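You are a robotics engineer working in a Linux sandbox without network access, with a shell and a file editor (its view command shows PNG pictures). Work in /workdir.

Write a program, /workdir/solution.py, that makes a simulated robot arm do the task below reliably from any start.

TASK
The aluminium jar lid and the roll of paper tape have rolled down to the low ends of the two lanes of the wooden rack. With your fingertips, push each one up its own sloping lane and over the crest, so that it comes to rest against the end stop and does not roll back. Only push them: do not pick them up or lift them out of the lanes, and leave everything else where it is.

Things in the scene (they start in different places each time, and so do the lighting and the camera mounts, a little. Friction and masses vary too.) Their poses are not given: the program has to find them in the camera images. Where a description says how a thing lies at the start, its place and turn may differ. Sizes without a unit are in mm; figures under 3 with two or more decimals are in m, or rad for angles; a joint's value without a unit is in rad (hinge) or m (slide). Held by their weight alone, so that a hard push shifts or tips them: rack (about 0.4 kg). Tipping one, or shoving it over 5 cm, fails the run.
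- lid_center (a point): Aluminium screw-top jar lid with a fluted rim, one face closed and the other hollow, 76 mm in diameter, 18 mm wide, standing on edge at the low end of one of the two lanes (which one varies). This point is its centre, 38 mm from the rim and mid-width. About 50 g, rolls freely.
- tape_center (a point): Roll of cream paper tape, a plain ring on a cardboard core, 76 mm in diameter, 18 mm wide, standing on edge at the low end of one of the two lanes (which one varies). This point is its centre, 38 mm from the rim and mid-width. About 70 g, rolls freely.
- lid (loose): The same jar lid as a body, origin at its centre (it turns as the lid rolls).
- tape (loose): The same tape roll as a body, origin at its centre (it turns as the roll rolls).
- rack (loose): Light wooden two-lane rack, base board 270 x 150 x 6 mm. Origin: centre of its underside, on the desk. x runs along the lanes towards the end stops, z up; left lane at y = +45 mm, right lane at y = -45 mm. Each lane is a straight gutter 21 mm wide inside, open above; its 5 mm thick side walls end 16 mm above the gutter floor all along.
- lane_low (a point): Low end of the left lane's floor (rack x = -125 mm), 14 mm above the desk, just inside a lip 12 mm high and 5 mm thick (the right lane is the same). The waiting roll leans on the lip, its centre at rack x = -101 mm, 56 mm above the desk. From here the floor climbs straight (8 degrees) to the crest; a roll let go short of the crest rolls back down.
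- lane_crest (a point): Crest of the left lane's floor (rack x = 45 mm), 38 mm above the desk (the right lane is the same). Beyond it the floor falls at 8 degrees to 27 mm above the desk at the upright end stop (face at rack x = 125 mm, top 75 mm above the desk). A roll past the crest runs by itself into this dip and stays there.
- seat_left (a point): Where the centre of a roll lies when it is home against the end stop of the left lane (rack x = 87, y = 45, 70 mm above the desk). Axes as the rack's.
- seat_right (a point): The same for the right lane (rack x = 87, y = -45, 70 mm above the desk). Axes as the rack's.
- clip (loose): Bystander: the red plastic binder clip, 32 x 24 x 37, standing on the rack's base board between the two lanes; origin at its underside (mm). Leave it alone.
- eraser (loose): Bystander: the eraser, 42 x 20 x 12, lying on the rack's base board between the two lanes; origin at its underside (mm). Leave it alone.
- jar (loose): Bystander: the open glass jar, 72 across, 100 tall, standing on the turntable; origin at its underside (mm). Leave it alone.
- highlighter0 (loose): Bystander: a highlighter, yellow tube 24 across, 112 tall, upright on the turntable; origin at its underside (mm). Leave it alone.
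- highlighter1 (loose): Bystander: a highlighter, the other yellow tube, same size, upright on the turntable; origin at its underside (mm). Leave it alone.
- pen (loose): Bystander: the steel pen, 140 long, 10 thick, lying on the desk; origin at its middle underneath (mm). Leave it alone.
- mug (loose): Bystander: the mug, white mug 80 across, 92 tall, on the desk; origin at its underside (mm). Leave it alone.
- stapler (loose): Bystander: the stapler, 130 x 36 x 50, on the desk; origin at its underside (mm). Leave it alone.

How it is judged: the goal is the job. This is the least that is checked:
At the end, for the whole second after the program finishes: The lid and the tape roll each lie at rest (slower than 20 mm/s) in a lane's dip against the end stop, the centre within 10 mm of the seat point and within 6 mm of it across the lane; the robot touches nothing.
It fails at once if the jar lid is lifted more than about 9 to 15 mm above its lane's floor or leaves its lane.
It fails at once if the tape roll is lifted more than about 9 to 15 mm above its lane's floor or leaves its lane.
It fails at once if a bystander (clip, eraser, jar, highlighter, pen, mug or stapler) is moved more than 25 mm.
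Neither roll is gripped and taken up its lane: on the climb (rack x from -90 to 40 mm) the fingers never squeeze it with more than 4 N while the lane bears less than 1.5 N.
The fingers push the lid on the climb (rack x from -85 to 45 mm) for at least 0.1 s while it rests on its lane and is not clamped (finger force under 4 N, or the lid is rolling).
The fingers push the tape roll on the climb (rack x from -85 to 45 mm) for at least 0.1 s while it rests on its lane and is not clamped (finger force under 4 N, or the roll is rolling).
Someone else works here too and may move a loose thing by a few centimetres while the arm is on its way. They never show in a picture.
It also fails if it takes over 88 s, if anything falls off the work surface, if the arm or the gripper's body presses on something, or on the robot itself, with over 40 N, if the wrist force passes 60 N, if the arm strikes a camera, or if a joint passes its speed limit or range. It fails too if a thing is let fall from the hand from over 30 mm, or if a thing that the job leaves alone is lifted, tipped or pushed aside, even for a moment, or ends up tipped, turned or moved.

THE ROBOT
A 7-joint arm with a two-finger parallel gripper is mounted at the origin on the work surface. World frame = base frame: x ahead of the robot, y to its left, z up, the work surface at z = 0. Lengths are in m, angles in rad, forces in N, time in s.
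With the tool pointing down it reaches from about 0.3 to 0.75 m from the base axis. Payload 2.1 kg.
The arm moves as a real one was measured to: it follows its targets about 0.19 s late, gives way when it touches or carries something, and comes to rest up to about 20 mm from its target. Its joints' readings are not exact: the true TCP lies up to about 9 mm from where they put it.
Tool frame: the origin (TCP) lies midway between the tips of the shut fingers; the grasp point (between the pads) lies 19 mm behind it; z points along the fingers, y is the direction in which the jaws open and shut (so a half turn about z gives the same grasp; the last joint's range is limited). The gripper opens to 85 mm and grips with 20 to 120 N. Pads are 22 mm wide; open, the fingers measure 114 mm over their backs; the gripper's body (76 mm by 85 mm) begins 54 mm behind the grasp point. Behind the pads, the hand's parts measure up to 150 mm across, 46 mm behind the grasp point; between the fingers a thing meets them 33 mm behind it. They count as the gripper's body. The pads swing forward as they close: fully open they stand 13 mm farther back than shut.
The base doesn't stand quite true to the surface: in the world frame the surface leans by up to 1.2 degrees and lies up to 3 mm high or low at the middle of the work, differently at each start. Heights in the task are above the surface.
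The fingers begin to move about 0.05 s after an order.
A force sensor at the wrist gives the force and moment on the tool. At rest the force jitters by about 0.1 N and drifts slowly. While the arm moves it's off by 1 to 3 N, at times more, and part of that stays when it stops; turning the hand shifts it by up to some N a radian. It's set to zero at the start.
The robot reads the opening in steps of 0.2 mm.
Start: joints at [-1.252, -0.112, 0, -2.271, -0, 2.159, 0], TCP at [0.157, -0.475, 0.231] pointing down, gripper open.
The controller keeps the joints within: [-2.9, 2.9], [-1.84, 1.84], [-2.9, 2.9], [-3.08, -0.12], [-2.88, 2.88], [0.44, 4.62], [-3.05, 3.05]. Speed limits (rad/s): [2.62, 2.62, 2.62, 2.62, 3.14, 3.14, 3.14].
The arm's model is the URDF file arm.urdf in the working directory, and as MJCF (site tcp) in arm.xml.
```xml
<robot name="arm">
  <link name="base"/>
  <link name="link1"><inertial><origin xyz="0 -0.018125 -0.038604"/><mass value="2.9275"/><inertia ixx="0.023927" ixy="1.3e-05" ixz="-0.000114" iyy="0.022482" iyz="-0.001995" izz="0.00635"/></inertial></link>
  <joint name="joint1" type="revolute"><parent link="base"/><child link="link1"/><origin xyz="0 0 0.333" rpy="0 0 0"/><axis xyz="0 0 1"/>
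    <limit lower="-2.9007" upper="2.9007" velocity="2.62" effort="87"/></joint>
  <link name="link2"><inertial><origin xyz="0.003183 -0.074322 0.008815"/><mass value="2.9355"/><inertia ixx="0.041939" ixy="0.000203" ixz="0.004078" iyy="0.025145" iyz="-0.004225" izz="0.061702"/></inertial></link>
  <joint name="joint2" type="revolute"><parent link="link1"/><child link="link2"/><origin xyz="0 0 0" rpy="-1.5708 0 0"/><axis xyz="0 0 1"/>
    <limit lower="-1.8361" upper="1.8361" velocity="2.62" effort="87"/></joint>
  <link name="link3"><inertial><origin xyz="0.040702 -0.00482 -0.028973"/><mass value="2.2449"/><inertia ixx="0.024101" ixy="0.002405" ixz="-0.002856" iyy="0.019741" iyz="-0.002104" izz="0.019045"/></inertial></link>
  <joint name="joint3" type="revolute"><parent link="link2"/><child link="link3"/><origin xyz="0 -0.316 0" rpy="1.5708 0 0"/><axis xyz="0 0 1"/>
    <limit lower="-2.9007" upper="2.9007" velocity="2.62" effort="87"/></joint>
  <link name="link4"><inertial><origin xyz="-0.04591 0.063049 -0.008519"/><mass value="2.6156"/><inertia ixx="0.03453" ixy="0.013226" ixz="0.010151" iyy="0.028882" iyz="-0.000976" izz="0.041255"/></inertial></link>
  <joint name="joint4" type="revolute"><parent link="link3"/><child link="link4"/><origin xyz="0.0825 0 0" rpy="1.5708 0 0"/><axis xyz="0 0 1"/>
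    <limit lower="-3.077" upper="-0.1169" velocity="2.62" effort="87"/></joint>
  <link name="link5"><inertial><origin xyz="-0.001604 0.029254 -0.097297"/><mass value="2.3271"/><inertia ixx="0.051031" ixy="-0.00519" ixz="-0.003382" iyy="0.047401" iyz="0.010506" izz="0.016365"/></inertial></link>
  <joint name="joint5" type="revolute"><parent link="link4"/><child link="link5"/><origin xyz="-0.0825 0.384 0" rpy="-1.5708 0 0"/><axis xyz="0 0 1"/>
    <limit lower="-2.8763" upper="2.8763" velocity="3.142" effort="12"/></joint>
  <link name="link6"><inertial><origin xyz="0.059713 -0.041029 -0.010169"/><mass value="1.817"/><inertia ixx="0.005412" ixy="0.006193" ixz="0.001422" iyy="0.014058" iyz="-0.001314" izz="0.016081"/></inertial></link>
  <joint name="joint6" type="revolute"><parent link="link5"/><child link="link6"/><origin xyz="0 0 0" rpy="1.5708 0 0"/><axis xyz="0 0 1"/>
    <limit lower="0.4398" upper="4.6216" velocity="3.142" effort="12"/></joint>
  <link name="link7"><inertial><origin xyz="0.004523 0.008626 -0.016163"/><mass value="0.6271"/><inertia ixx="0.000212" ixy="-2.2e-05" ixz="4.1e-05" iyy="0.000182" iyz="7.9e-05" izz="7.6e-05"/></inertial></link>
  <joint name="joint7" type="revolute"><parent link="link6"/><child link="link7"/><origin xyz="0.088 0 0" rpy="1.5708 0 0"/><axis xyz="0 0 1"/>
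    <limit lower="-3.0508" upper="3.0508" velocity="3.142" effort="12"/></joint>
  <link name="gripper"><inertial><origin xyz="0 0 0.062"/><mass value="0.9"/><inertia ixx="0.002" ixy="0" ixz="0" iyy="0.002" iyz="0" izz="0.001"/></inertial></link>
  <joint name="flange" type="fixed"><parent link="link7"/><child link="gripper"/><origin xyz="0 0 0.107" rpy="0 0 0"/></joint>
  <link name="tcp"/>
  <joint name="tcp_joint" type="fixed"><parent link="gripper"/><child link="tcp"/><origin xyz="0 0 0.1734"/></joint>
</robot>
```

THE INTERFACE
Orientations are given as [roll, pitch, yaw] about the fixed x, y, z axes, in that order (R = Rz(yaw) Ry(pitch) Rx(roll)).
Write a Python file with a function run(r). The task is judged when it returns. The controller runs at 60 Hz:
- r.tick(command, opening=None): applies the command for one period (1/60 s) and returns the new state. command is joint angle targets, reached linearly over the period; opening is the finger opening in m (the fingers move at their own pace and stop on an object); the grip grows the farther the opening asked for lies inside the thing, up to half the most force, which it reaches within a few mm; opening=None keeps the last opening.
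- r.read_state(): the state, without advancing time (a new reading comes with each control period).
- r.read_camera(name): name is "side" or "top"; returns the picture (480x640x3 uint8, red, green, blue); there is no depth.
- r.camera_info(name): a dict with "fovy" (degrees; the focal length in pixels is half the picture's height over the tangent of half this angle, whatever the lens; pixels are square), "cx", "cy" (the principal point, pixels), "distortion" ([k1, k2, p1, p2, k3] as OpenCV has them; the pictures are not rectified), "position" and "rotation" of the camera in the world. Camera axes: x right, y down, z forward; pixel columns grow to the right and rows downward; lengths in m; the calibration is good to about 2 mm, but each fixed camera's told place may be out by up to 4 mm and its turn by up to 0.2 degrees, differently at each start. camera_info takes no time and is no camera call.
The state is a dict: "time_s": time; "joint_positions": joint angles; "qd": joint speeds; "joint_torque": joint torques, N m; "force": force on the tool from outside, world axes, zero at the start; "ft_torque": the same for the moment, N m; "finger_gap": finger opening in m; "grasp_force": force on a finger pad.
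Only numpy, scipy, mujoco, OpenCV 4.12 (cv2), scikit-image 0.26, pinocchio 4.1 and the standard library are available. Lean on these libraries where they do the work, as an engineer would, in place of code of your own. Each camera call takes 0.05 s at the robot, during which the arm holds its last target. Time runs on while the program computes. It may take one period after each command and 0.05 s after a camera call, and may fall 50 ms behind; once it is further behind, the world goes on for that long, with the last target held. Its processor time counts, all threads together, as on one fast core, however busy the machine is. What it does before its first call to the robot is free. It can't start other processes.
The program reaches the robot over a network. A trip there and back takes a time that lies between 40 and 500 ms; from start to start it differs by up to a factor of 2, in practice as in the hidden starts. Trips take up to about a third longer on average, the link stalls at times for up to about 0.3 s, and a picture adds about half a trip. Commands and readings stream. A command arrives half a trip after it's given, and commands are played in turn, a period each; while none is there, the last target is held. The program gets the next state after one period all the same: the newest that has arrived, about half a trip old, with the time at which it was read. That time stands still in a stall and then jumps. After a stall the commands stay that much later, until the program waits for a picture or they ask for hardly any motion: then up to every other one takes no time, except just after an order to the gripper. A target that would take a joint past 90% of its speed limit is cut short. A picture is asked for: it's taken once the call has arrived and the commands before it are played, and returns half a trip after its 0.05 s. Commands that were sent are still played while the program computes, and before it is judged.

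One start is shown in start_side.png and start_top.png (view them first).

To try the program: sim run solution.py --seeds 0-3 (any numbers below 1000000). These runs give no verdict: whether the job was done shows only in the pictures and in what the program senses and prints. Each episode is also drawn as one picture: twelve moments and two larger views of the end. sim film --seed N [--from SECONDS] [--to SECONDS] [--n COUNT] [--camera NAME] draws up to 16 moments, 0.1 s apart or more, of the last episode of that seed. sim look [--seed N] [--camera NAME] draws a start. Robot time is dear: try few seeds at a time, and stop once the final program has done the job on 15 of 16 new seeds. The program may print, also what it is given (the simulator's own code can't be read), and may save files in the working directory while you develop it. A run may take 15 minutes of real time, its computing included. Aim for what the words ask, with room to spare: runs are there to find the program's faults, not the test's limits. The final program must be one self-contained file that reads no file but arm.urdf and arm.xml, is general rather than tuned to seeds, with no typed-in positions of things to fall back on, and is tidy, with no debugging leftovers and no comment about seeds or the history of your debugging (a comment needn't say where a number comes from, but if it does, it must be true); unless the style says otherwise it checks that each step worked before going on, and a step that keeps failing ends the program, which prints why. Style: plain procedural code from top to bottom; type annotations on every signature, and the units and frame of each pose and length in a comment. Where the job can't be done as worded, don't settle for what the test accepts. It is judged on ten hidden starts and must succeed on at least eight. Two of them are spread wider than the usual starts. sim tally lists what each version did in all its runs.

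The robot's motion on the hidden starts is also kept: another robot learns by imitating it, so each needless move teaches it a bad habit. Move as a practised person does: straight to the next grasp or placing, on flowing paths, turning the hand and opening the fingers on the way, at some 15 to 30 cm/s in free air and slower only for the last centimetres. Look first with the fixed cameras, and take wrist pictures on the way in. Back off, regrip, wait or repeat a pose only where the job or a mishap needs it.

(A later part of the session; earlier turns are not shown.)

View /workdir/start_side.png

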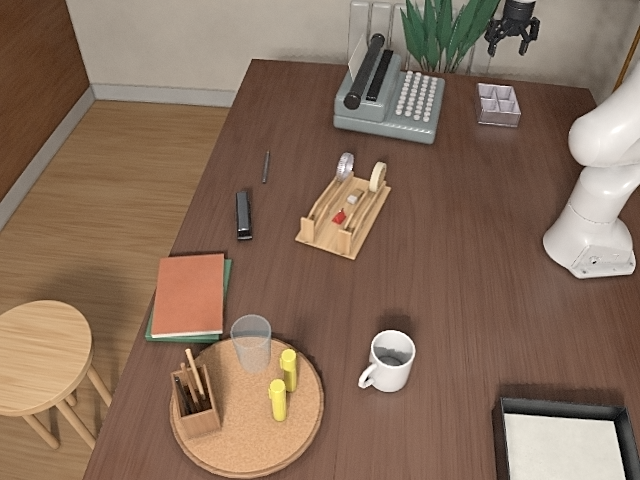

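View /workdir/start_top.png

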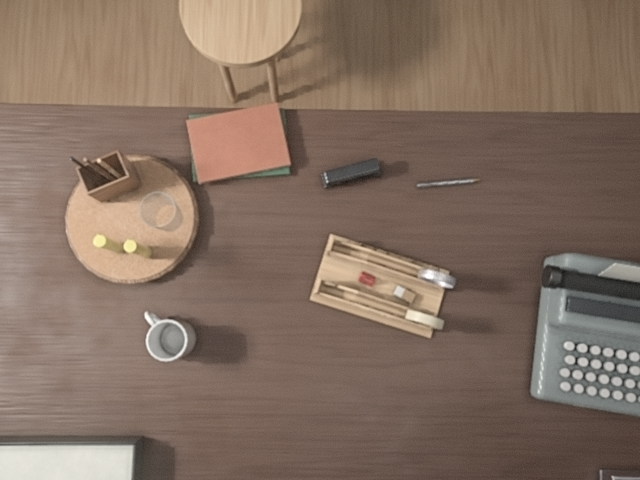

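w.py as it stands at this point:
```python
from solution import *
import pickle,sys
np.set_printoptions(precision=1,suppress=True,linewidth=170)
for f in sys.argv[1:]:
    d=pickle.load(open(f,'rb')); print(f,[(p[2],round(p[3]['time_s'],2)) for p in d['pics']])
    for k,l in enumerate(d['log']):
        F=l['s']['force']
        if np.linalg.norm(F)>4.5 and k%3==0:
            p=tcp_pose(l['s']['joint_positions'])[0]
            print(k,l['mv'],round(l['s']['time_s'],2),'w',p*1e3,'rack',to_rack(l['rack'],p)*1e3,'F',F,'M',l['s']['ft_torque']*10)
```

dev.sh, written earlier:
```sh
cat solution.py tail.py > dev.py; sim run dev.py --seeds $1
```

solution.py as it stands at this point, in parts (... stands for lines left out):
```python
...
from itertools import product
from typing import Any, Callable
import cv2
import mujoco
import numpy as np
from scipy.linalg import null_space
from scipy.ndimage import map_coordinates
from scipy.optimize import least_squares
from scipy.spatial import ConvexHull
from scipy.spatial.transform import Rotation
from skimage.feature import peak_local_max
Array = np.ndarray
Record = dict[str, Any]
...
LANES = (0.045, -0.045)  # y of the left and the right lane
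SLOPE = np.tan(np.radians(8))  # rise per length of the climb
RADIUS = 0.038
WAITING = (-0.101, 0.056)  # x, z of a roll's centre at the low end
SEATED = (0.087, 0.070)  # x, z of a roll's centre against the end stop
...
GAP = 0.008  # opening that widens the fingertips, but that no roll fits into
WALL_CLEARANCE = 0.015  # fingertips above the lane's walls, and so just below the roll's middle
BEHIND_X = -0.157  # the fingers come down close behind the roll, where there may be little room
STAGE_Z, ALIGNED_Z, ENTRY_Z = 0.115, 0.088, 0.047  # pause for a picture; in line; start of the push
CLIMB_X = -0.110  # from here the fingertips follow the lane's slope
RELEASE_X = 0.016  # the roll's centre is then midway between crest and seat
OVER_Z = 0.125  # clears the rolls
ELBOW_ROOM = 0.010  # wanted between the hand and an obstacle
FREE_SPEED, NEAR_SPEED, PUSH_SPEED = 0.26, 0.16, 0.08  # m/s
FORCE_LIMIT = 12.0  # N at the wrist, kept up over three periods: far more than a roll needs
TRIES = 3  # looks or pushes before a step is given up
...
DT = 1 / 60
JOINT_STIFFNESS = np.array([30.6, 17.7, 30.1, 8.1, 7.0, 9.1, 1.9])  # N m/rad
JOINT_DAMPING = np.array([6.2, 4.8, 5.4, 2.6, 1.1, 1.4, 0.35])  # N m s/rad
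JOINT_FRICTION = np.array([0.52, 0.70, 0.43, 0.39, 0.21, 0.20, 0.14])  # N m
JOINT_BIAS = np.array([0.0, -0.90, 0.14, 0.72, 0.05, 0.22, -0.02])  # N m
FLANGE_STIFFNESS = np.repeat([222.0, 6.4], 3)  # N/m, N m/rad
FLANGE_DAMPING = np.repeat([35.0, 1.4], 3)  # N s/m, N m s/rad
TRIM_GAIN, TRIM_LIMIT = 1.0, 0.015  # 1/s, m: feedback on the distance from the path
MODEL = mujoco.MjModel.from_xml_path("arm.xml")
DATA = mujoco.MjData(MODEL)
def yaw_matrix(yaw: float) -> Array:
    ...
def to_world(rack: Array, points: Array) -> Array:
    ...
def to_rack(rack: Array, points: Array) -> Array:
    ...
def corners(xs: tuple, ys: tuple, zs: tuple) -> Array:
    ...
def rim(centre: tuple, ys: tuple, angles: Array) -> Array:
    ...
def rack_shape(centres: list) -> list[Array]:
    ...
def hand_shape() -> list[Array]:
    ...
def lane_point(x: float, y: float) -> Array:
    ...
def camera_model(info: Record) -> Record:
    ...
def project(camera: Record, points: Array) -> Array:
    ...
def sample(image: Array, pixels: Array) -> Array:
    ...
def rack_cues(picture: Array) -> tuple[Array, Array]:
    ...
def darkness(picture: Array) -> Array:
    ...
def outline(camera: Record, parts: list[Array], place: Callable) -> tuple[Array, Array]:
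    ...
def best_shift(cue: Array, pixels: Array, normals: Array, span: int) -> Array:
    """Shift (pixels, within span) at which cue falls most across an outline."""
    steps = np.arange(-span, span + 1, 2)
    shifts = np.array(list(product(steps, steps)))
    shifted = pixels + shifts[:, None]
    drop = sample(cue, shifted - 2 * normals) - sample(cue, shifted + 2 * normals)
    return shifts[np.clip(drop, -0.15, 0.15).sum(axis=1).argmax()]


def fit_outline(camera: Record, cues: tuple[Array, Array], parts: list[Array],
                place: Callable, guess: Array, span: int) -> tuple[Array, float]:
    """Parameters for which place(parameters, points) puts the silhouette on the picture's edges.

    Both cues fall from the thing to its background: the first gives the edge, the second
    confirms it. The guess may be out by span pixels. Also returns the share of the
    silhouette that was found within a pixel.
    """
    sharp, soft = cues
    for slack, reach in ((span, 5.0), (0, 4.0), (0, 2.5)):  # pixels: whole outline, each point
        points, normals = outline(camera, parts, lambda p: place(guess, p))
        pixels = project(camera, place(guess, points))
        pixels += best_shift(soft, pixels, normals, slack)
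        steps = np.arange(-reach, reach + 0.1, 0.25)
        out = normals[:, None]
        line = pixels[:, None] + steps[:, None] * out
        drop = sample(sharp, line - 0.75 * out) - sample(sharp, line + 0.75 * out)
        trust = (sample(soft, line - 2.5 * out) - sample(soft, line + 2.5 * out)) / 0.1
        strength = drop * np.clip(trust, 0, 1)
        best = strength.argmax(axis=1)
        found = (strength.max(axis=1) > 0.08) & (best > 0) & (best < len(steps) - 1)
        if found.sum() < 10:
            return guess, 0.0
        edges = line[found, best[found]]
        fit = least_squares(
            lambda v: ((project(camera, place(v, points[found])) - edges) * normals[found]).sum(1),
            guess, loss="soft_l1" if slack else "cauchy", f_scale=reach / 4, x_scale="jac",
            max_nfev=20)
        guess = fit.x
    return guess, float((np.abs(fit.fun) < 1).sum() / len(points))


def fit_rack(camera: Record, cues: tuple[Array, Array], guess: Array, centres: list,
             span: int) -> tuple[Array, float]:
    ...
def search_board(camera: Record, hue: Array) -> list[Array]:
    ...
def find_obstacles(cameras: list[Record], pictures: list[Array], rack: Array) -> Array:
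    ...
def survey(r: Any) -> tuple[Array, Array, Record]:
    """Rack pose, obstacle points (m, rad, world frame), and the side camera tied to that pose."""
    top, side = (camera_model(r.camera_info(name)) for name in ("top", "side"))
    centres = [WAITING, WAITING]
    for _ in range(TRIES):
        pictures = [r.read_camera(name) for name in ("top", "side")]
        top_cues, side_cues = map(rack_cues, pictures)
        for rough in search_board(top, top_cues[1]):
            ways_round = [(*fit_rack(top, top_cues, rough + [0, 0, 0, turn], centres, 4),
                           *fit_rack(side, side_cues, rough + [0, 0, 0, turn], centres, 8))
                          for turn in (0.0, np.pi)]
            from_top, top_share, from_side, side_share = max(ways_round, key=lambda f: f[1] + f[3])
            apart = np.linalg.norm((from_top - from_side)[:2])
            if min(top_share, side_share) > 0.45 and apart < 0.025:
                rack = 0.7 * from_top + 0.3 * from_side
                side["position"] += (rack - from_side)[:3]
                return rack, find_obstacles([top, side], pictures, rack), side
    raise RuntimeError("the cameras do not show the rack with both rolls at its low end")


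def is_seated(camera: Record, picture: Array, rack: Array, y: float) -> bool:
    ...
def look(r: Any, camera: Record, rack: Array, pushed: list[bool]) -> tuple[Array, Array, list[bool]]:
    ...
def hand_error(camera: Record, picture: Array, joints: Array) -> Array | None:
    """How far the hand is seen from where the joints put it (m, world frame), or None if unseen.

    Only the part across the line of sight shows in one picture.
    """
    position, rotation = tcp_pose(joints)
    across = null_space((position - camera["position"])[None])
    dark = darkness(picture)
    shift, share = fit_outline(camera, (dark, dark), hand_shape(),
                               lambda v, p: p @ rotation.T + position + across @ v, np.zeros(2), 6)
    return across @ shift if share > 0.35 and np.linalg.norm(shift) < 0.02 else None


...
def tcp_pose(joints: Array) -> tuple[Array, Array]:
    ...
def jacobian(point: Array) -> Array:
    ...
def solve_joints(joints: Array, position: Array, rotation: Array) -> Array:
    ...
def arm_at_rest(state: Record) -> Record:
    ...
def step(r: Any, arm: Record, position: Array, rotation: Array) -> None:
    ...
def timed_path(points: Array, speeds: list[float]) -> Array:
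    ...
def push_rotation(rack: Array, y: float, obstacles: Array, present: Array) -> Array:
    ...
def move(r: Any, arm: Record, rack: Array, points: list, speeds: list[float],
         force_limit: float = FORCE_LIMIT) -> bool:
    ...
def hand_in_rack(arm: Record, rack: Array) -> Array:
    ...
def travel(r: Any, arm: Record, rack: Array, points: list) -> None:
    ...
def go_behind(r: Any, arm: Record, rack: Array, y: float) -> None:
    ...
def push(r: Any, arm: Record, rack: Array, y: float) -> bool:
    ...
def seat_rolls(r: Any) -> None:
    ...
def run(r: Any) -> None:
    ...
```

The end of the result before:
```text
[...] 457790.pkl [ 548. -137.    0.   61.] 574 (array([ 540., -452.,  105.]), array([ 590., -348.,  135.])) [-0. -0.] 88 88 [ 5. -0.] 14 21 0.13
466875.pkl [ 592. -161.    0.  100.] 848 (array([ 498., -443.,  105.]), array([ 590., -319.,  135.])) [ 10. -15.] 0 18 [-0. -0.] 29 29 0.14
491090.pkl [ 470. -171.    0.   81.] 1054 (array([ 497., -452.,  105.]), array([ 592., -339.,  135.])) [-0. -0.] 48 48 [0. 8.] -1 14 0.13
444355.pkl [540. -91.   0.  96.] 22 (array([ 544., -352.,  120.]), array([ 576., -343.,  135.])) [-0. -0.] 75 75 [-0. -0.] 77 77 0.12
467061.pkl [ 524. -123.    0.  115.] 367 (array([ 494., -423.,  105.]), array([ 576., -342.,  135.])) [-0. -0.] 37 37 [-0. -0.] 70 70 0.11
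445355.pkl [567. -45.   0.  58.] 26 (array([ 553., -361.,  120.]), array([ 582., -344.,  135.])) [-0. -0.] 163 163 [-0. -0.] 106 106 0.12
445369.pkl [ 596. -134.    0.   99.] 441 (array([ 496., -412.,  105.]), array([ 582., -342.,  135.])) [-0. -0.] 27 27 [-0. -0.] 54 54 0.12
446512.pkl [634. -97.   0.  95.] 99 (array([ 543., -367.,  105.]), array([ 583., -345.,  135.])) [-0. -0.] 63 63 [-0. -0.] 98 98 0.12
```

```bash
cd /workdir; mv data/r_* old/; for s in 176 168 190 136 189 178; do sh dev.sh $s | grep -v '^1 run' | grep -v drawn; done; python off.py $(ls -tr data/r_*) 2>/dev/null; python w.py $(ls -tr data/r_*); mv data/r_* old/
cat > inj.py <<'E'

_find=survey; _step0=step; _cnt=[0,None]
def survey(r):
    rack,ob,side=_find(r); _cnt[1]=rack; k=int(abs(rack[0])*1e4)%2
    e=np.r_[yaw_matrix(rack[3])@([.03,.025,0] if k else [-.02,-.035,0]),.12]
    print('first estimate wrong by',e); return rack+e,ob,side
def step(r,arm,p,R):
    _step0(r,arm,p,R); h=to_rack(_cnt[1],p)
    if h[1]<0 and h[2]<.07 and h[0]>-.05 and _cnt[0]<3:
        _cnt[0]+=1; arm['state']=dict(arm['state'],force=np.array([0,0,20.])); print('fake force')
E
cat solution.py inj.py tail.py > dev.py; sim run dev.py --seeds 23-24; python - <<'E'
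from solution import *
import glob,pickle
for f in glob.glob('data/r_*'):
    d=pickle.load(open(f,'rb'))
    class Rr:
        it=iter(d['pics'])
        def camera_info(s,n): return d['info'][n]
        def read_camera(s,n): return next(s.it)[1]
    rack,_,cam=survey(Rr()); Rr.it=iter(d['pics'][-1:]); print((look(Rr(),cam,rack,[True,True])[1]-rack)*[1e3,1e3,0,57.3])
E
```

```text
seed 176: ran (15.57 s, 0.13 s of it while the program computed)
  peaks (forces smoothed over 0.04 s; joint_speed as a share of its limit): {'wrist_N': 2.81, 'joint_speed': 0.49}
  printed:
    Both rolls lie against their end stops.
    data/r_470453.pkl
seed 168: ran (13.86 s, 0.12 s of it while the program computed)
  peaks (forces smoothed over 0.04 s; joint_speed as a share of its limit): {'wrist_N': 2.89, 'joint_speed': 0.66}
  printed:
    Both rolls lie against their end stops.
    data/r_471016.pkl
seed 190: ran (15.05 s, 0.17 s of it while the program computed)
  peaks (forces smoothed over 0.04 s; joint_speed as a share of its limit): {'wrist_N': 2.84, 'joint_speed': 0.42}
  printed:
    Both rolls lie against their end stops.
    data/r_466875.pkl
seed 136: ran (13.6 s, 0.11 s of it while the program computed)
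  peaks (forces smoothed over 0.04 s; joint_speed as a share of its limit): {'wrist_N': 2.95, 'joint_speed': 0.31}
  printed:
    Both rolls lie against their end stops.
    data/r_491090.pkl
seed 189: ran (14.62 s, 0.15 s of it while the program computed)
  peaks (forces smoothed over 0.04 s; joint_speed as a share of its limit): {'wrist_N': 2.81, 'joint_speed': 0.48}
  printed:
    Both rolls lie against their end stops.
    data/r_448783.pkl
seed 178: ran (13.88 s, 0.15 s of it while the program computed)
  peaks (forces smoothed over 0.04 s; joint_speed as a share of its limit): {'wrist_N': 2.89, 'joint_speed': 0.43}
  printed:
    Both rolls lie against their end stops.
    data/r_469796.pkl
data/r_470453.pkl [ 563.  -168.2    0.   115.4] [0.86, 0.85, 0.75, 0.56] camshift [-3.5 -0.3  0. ]
   d [-0.1  0.   0.   0.1] [0.82, 0.38] [False, False] hand [ 7.3 12.1 -3.9] cpu 0.031
   d [-5.3  4.2  0.  -2.6] [0.8, 0.71] [True, False] hand [ 1.6 -4.1 -4.1] cpu 0.027
   d [-5.   4.3  0.  -2.4] [0.82, 0.64] [True, True] hand [ 0.7 -3.  -2.3] cpu 0.026
   descent x -158.5..-156.5 F [-1.7 -0.9  1.7]   push dz -0.7..3.7 dy 3.6 xmax 10.9
data/r_471016.pkl [ 493.8 -190.9    0.   111.3] [0.96, 0.74, 0.88, 0.54] camshift [-0.4 -0.7  0. ]
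   d [ 0.3 -0.3  0.  -0.2] [0.77, 0.55] [False, False] hand [ 2.2  1.1 -2.5] cpu 0.027
   d [-0.  -0.2  0.   0. ] [0.74, 0.46] [True, False] hand [ 2.8 -1.9 -5. ] cpu 0.028
   d [-0.1 -0.   0.   0. ] [0.78, 0.55] [True, True] hand [ 2.5  0.9 -2.8] cpu 0.030
   descent x -158.4..-157.5 F [-1.3 -0.3  1.4]   push dz -2.3..4.4 dy 1.5 xmax 19.0
   descent x -156.7..-156.1 F [-0.5 -0.1  0.2]   push dz -0.2..2.6 dy 3.4 xmax 18.3
data/r_466875.pkl [ 592.4 -161.3    0.   100.4] [0.98, 0.81, 0.82, 0.69] camshift [6. 2. 0.]
   d [-0.1 -0.   0.  -0.1] [0.76, 0.45] [False, False] hand [ 4.9 -2.  -7.8] cpu 0.027
   d [-0.2  0.1  0.   0. ] [0.8, 0.59] [True, False] hand [ 3.  -1.2 -4.6] cpu 0.032
   d [-0.1  0.8  0.   0.3] [0.83, 0.58] [True, True] hand [ 2.  -1.8 -2.9] cpu 0.027
   descent x -159.0..-156.6 F [-0.7 -0.1  0.3]   push dz -0.8..2.0 dy 1.5 xmax 14.1
   descent x -159.2..-157.8 F [-0.9  0.1  1. ]   push dz -1.3..1.7 dy 1.5 xmax 12.9
data/r_491090.pkl [ 470.  -171.4    0.    81.1] [0.97, 0.72, 0.82, 0.67] camshift [ 2.5 -1.9  0. ]
   d [ 0.1 -0.1  0.  -0.1] [0.73, 0.74] [False, False] hand [ 3.5 -1.3 -5.2] cpu 0.025
   d [-0.   0.4  0.  -0.3] [0.78, 0.51] [True, False] hand [ 3.3 -0.6 -4.8] cpu 0.027
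   d [-0.   0.8  0.  -0.2] [0.82, 0.46] [True, True] hand [ 3.  -0.3 -4.1] cpu 0.029
   descent x -158.8..-157.5 F [-1.   0.   0.7]   push dz -1.2..4.0 dy 1.7 xmax 17.2
   descent x -158.8..-156.3 F [-0.6 -0.1  0.4]   push dz -1.4..3.1 dy 1.7 xmax 18.6
data/r_448783.pkl [ 586.  -159.1    0.   112.4] [0.92, 0.89, 0.84, 0.51] camshift [7.5 3.3 0. ]
   d [ 0.  -0.1  0.  -0.1] [0.84, 0.44] [False, False] hand [ 3.  -3.1 -6. ] cpu 0.027
   d [-0.2  0.6  0.   0.1] [0.8, 0.7] [True, False] hand [ 2.2 -1.9 -4.1] cpu 0.029
   d [-0.2  0.7  0.   0.2] [0.81, 0.68] [True, True] hand [ 0.3 -1.8 -1.1] cpu 0.029
   descent x -158.6..-156.3 F [-1.2 -0.5  0.9]   push dz -2.4..3.8 dy 1.1 xmax 18.6
   descent x -159.1..-158.2 F [-0.3 -0.   0.2]   push dz -0.8..0.6 dy 1.1 xmax 17.2
data/r_469796.pkl [ 522.  -163.     0.   107.8] [0.96, 0.91, 0.83, 0.58] camshift [-2.8 -1.6  0. ]
   d [-0.1  0.1  0.  -0.1] [0.91, 0.56] [False, False] hand [ 5.   0.4 -7.4] cpu 0.027
   d [-0.2  0.4  0.   0. ] [0.88, 0.57] [True, False] hand [ 4.3  1.6 -6.1] cpu 0.028
   d [-0.1  0.8  0.   0.1] [0.92, 0.59] [True, True] hand [ 3.7  2.1 -4.5] cpu 0.027
   descent x -158.4..-157.7 F [-1.  -0.6  1. ]   push dz -1.2..3.4 dy 3.2 xmax 19.2
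   descent x -159.3..-158.0 F [-0.4 -0.3  0. ]   push dz -0.6..1.2 dy 1.5 xmax 18.3
mean hand [-0.4  2.9 -4.4] [3.8 1.1 1.7]
data/r_470453.pkl [(0, 0.31), (0, 0.71), (142, 3.62), (428, 8.81), (719, 14.14)]
data/r_471016.pkl [(0, 0.3), (0, 0.55), (123, 3.0), (408, 8.03), (660, 12.49)]
data/r_466875.pkl [(0, 0.3), (0, 0.75), (139, 3.67), (422, 8.85), (676, 13.57)]
data/r_491090.pkl [(0, 0.21), (0, 0.5), (104, 2.66), (388, 7.69), (641, 12.22)]
data/r_448783.pkl [(0, 0.23), (0, 0.55), (145, 3.57), (429, 8.62), (683, 13.24)]
data/r_469796.pkl [(0, 0.19), (0, 0.47), (129, 3.03), (412, 8.02), (666, 12.52)]
seed 23: ran (21.02 s, 0.21 s of it while the program computed)
  peaks (forces smoothed over 0.04 s; joint_speed as a share of its limit): {'wrist_N': 2.89, 'joint_speed': 0.33}
  printed:
    first estimate wrong by [-0.00884217  0.03803704  0.          0.12      ]
    The hand is not clear in the picture; going by the joints' readings.
    fake force
    fake force
    fake force
    Both rolls lie against their end stops.
    data/r_461232.pkl
seed 24: ran (21.69 s, 0.21 s of it while the program computed)
  peaks (forces smoothed over 0.04 s; joint_speed as a share of its limit): {'wrist_N': 3.04, 'joint_speed': 0.41}
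  printed:
    first estimate wrong by [ 0.03509281 -0.0198367   0.          0.12      ]
    fake force
    fake force
    fake force
    Both rolls lie against their end stops.
    data/r_454627.pkl
seed 23 drawn, picture: /workdir/pics/film_46_23.png
seed 24 drawn, picture: /workdir/pics/film_46_24.png
2 run
[0.42612894 0.83040649 0.         0.53368586]
[0.13677431 0.33771042 0.         0.07316275]
```

```bash
cd /workdir; python off.py old/r_{470453,471016,466875,491090,448783,469796,473106,457790}.pkl >/dev/null 2>&1
```

View /workdir/m2.png

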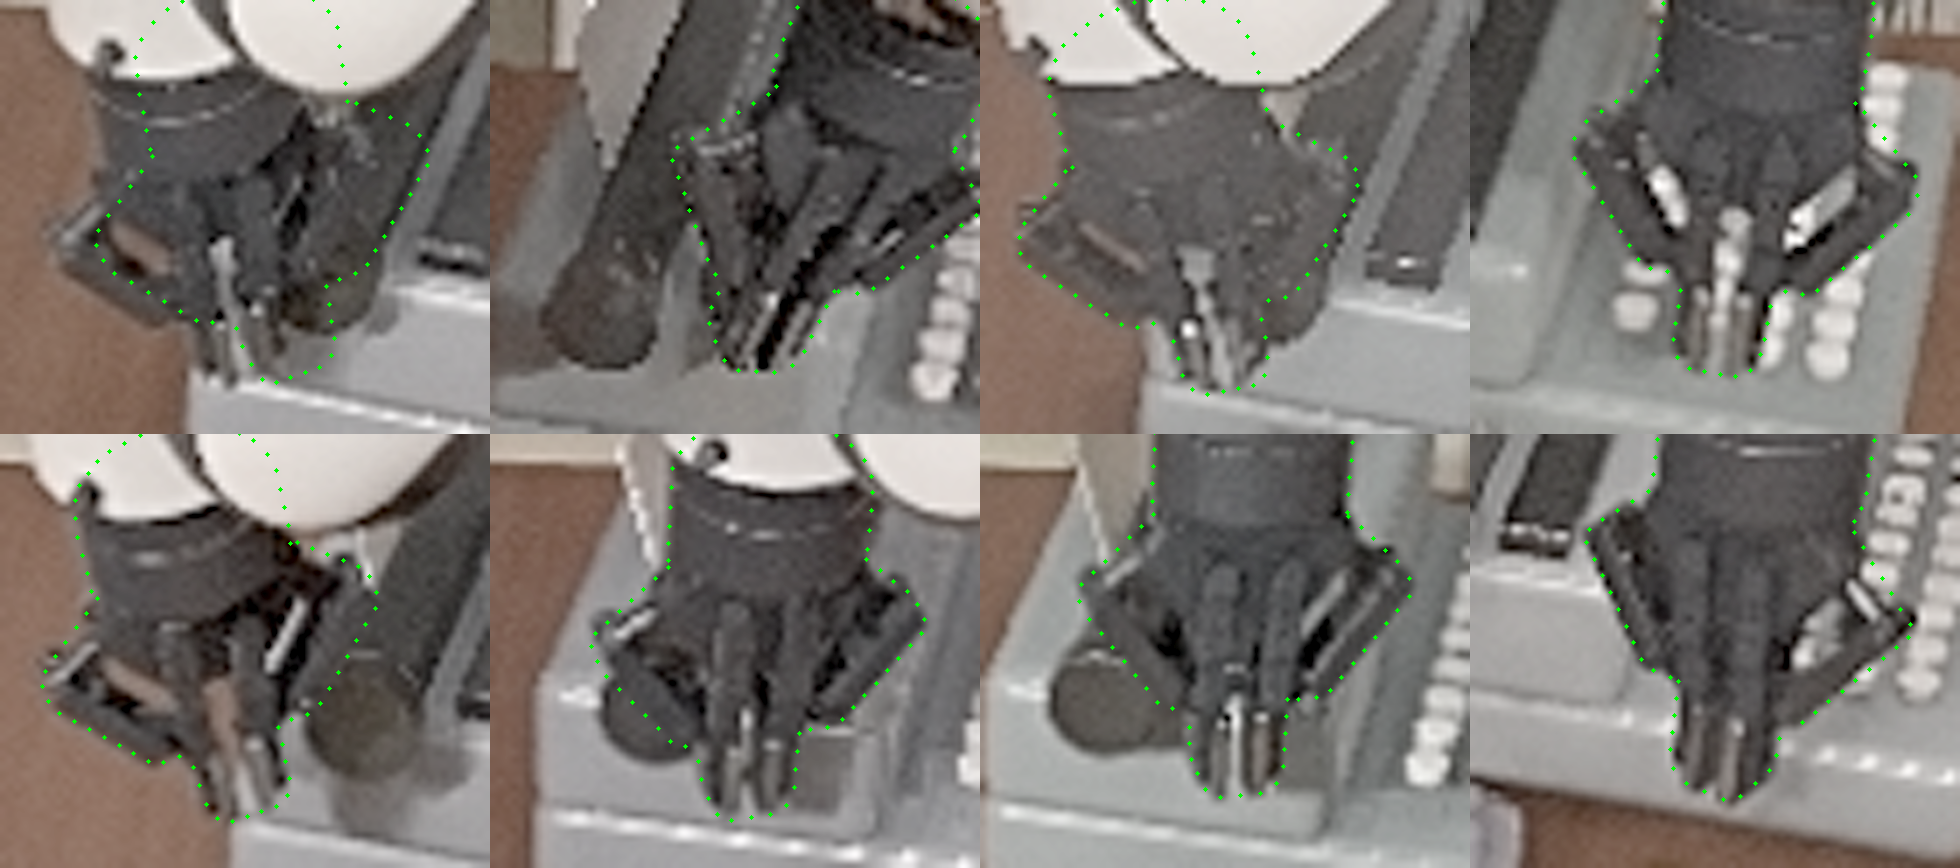

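```bash
cd /workdir; cp solution.py v3.py; python - <<'E'
s=open('solution.py').read()
def rep(a,b,n=1):
    global s
    assert s.count(a)==n,(a,s.count(a))
    s=s.replace(a,b)
rep("return shifts[np.clip(drop, -0.15, 0.15).sum(axis=1).argmax()]","return shifts[np.nansum(np.clip(drop, -0.15, 0.15), axis=1).argmax()]")
rep("strength = drop * np.clip(trust, 0, 1)","strength = np.nan_to_num(drop * np.clip(trust, 0, 1))")
rep('''    confirms it. The guess may be out by span pixels. Also returns the share of the
    silhouette that was found within a pixel.''','''    confirms it; NaN marks pixels to ignore. The guess may be out by span pixels. Also
    returns the share of the silhouette that was found within a pixel.''')
rep('''            side["position"] += (rack - from_side)[:3]
''','''            side["position"] += (rack - from_side)[:3]
                side["background"] = pictures[1]
''')
rep('''    dark = darkness(picture)
    shift''','''    dark, before = darkness(picture), cv2.medianBlur(darkness(camera["background"]), 5)
    dark[cv2.dilate(before, np.ones((3, 3))) > np.median(before) + 0.55] = np.nan  # black on black
    shift''')
rep("share > 0.35 and np.linalg.norm(shift) < 0.02","share > 0.28 and np.linalg.norm(shift) < 0.016")
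open('solution.py','w').write(s)
E
cat > hc.py <<'E'
import solution as S, v3
from solution import *
import glob,pickle
np.set_printoptions(precision=1,suppress=True,linewidth=200)
fo=S.fit_outline; sh=[]
def f2(*a):
    o=fo(*a); sh.append(round(o[1],2)); return o
S.fit_outline=f2; A=[]
for f in glob.glob('old/r_*')+glob.glob('data/r_*'):
    d=pickle.load(open(f,'rb'))
    class Rr:
        it=iter(d['pics'])
        def camera_info(s,n): return d['info'][n]
        def read_camera(s,n): return next(s.it)[1]
    rack,_,cam=survey(Rr()); sh.clear()
    E=[hand_error(cam,p[1],p[3]['joint_positions']) for p in d['pics'][2:]]; A+=sh
    G=np.array([e for e in E if e is not None])*1e3
    if len(G)<len(E) or np.ptp(G,axis=0).max()>3 or min(sh)<.4: print(f,sh,*[None if e is None else e*1e3 for e in E])
print(len(A),np.sort(A)[:10]*100)
E
python hc.py
```

```text
old/r_448783.pkl [0.42, 0.7, 0.62] [ 1.7  3.9 -5.9] [ 0.9  2.8 -4.1] [ 1.7  1.  -1.1]
old/r_469796.pkl [0.32, 0.54, 0.54] [-2.1  4.1 -6.5] [-2.8  3.6 -6. ] [-3.1  2.6 -4.1]
old/r_471016.pkl [0.18, 0.32, 0.36] None [-1.3  3.9 -6.1] [-1.8  2.3 -3.2]
old/r_473106.pkl [0.16, 0.46, 0.51] None [-0.8  0.5 -0.9] [-1.9 -1.   1.4]
old/r_470453.pkl [0.43, 0.71, 0.52] [ 1.7  4.3 -6.9] [ 3.2  3.1 -4.1] [ 2.6  1.5 -1.9]
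old/r_444355.pkl [0.3, 0.46, 0.62] [ 0.2  1.1 -1.8] [-0.7  1.5 -2.3] [-1.7  0.7 -1.2]
old/r_466875.pkl [0.39, 0.59, 0.62] [ 1.7  4.8 -7.1] [ 0.6  3.2 -4.6] [ 1.4  2.5 -3.2]
old/r_491090.pkl [0.69, 0.37, 0.33] [ 1.6  3.5 -5.5] [ 1.2  2.9 -4.5] [ 0.7  2.8 -3.9]
105 [16. 18. 30. 32. 32. 33. 36. 37. 39. 42.]
```

```bash
cd /workdir; python - <<'E'
s=open('solution.py').read()
i=s.index('    dark, before = '); j=s.index('    shift, share')
s=s[:i]+'''    dark, before = darkness(picture), cv2.medianBlur(darkness(camera["background"]), 5)
    black = np.median(before) + 0.55
    by_black_thing = cv2.dilate(before, np.ones((7, 7))) > black
    dark[by_black_thing & (cv2.medianBlur(dark, 3) < black)] = np.nan  # not the hand's edges
'''+s[j:]
open('solution.py','w').write(s)
E
python hc.py;  python off.py old/r_{470453,471016,466875,491090,448783,469796,473106,457790}.pkl >/dev/null 2>&1
```

View /workdir/m2.png

```text
old/r_448783.pkl [0.37, 0.7, 0.62] [ 0.6  4.1 -6.5] [ 0.9  2.8 -4.1] [ 1.5  0.9 -1. ]
old/r_469796.pkl [0.32, 0.57, 0.53] [-2.1  4.1 -6.6] [-2.5  3.6 -6. ] [-3.1  2.9 -4.4]
old/r_471016.pkl [0.4, 0.26, 0.24] [-1.4  1.7 -2.7] None None
old/r_473106.pkl [0.37, 0.31, 0.56] [-1.   0.6 -1.1] [ -3.5   6.  -10.1] [-1.8 -0.6  0.7]
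old/r_470453.pkl [0.26, 0.71, 0.53] None [ 3.2  3.1 -4.1] [ 2.1  1.7 -2.2]
old/r_444355.pkl [0.35, 0.56, 0.61] [-0.4  1.  -1.6] [-0.6  1.4 -2.2] [-1.6  0.6 -1. ]
old/r_466875.pkl [0.37, 0.59, 0.56] [ 0.7  5.2 -7.7] [ 0.6  3.2 -4.6] [ 1.2  2.3 -3. ]
old/r_491090.pkl [0.64, 0.51, 0.38] [ 1.8  3.6 -5.6] [ 1.4  3.2 -4.9] [ 0.6  2.7 -3.8]
105 [24. 26. 26. 31. 32. 35. 37. 37. 37. 38.]
```

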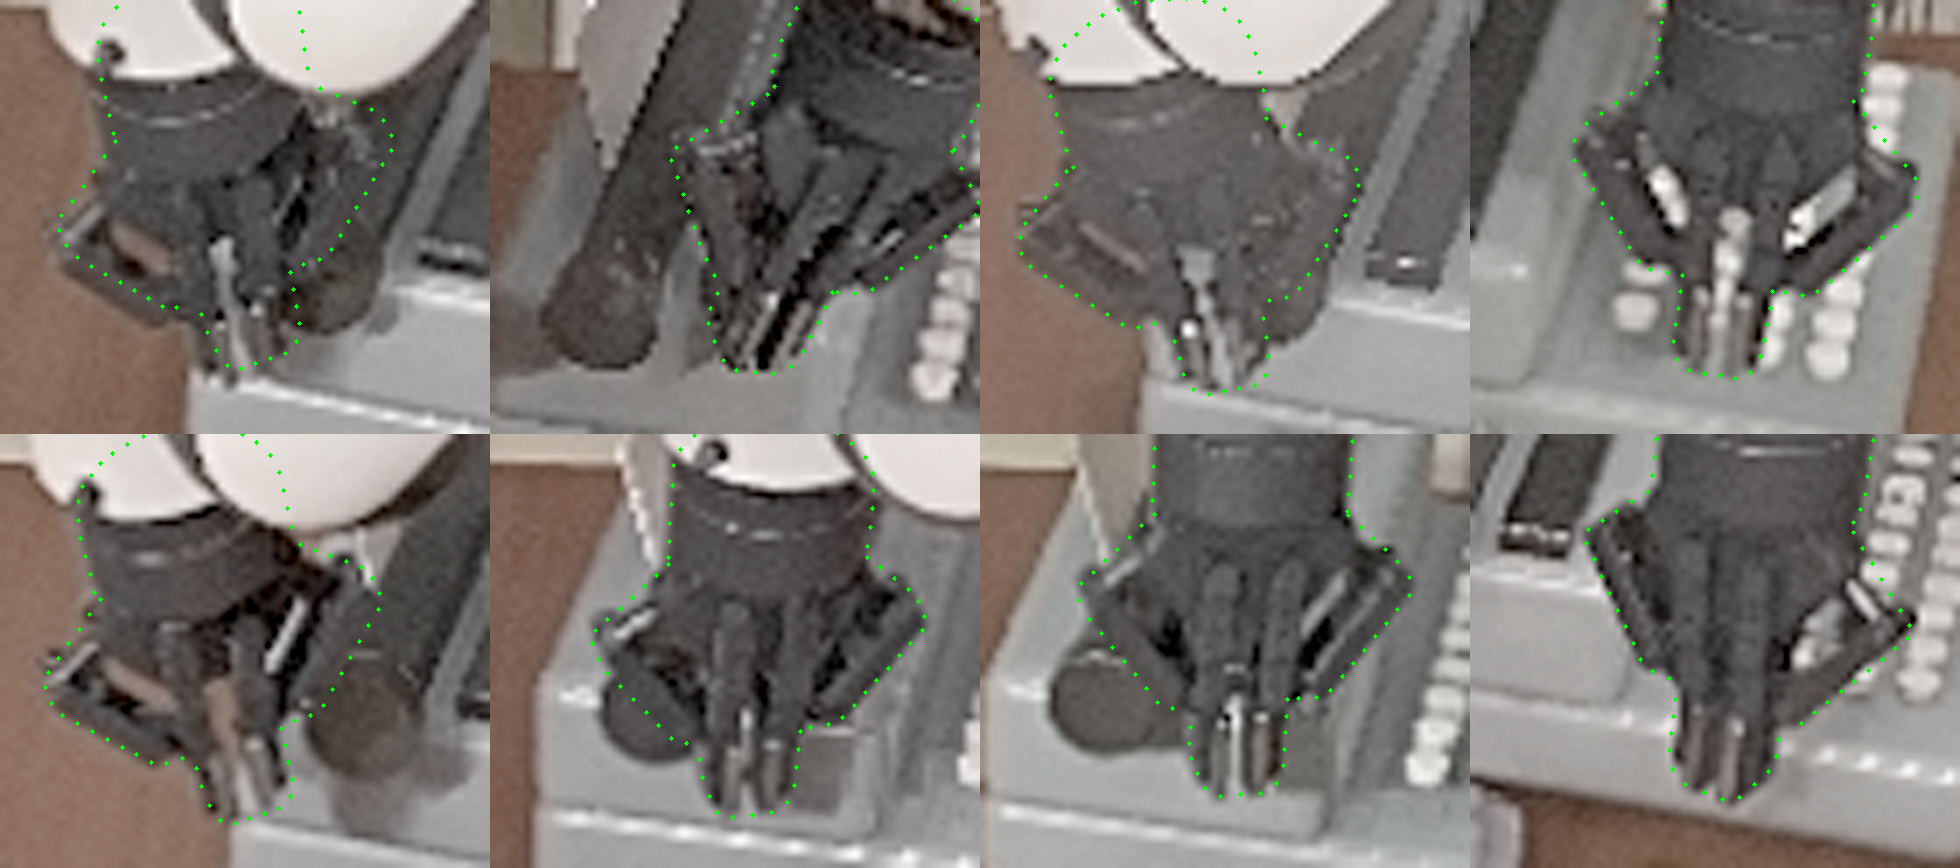

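```bash
cd /workdir; python - <<'E'
s=open('v3.py').read()
def rep(a,b,n=1):
    global s
    assert s.count(a)==n,(a,s.count(a))
    s=s.replace(a,b)
rep('''            side["position"] += (rack - from_side)[:3]
''','''            side["position"] += (rack - from_side)[:3]
                side["background"] = pictures[1]
''')
rep('''    dark = darkness(picture)
    shift, share = fit_outline(camera, (dark, dark), hand_shape(),''','''    dark, before = darkness(picture), darkness(camera["background"])
    black, was_black = (np.clip((cv2.medianBlur(d, 3) - np.median(d) - 0.25) / 0.3, 0, 1)
                        for d in (dark, before))
    evidence = 0.075 * (black * (2 - was_black) - 1)  # black on black says nothing either way
    shift, share = fit_outline(camera, (dark, evidence), hand_shape(),''')
rep("np.linalg.norm(shift) < 0.02","np.linalg.norm(shift) < 0.016")
open('solution.py','w').write(s)
E
sed -i 's/min(sh)<.4/min(sh)<.5/' hc.py; python hc.py;  python off.py old/r_{470453,471016,466875,491090,448783,469796,473106,457790}.pkl >/dev/null 2>&1
```

View /workdir/m2.png

```text
old/r_448783.pkl [0.52, 0.69, 0.69] [ 2.8  3.8 -5.6] [ 0.8  2.8 -4.2] [ 1.6  0.9 -1. ]
old/r_469796.pkl [0.46, 0.51, 0.57] [-2.5  3.9 -6.3] [-2.7  3.7 -6.2] [-3.1  2.6 -4. ]
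old/r_471016.pkl [0.28, 0.35, 0.45] None None [-1.3  1.8 -2.6]
old/r_473106.pkl [0.47, 0.51, 0.57] [-0.9  0.8 -1.3] [-1.   1.  -1.7] [-1.8 -0.6  0.7]
old/r_470453.pkl [0.41, 0.65, 0.57] [ 1.9  4.2 -6.6] [ 3.1  3.1 -4.2] [ 2.7  1.5 -1.8]
old/r_457790.pkl [0.68, 0.58, 0.49] [ 1.5  0.6 -1.1] [ 2.3  0.3 -0.5] [ 2.1 -0.6  1.1]
old/r_444355.pkl [0.45, 0.54, 0.61] [ 0.5  1.2 -1.9] [-0.5  1.3 -2.1] [-1.6  0.5 -0.9]
old/r_466875.pkl [0.4, 0.58, 0.58] [ 1.5  4.7 -7. ] [ 0.8  3.2 -4.6] [ 1.4  2.3 -3. ]
old/r_467061.pkl [0.4, 0.63, 0.64, 0.59, 0.63, 0.65, 0.63] [-0.4  2.2 -3.3] [-0.2  2.8 -4.1] [-0.7  2.2 -3.1] [-0.1  3.1 -4.4] [-0.5  2.1 -3. ] [-0.4  3.  -4.4] [-0.6  2.  -2.9]
old/r_496080.pkl [0.41, 0.35, 0.56] [-1.6  3.  -4.2] [-1.6  3.3 -4.8] [-0.2  2.2 -3. ]
old/r_491090.pkl [0.62, 0.36, 0.31] [ 1.7  3.1 -4.9] [ 0.7  3.  -4.6] None
old/r_445369.pkl [0.44, 0.68, 0.71] [ 0.2  0.9 -1.4] [ 1.1  1.7 -2.4] [ 1.2  0.8 -1. ]
data/r_461232.pkl [0.52, 0.34, 0.32, 0.52] [ 0.5  1.5 -2.1] None None [ 1.8  0.9 -1. ]
data/r_454627.pkl [0.44, 0.68, 0.68, 0.57] [-1.3  3.5 -5.3] [-0.8  3.2 -4.8] [-0.1  3.2 -4.6] [-2.3  2.7 -3.9]
105 [28. 31. 32. 34. 35. 35. 36. 40. 40. 41.]
```

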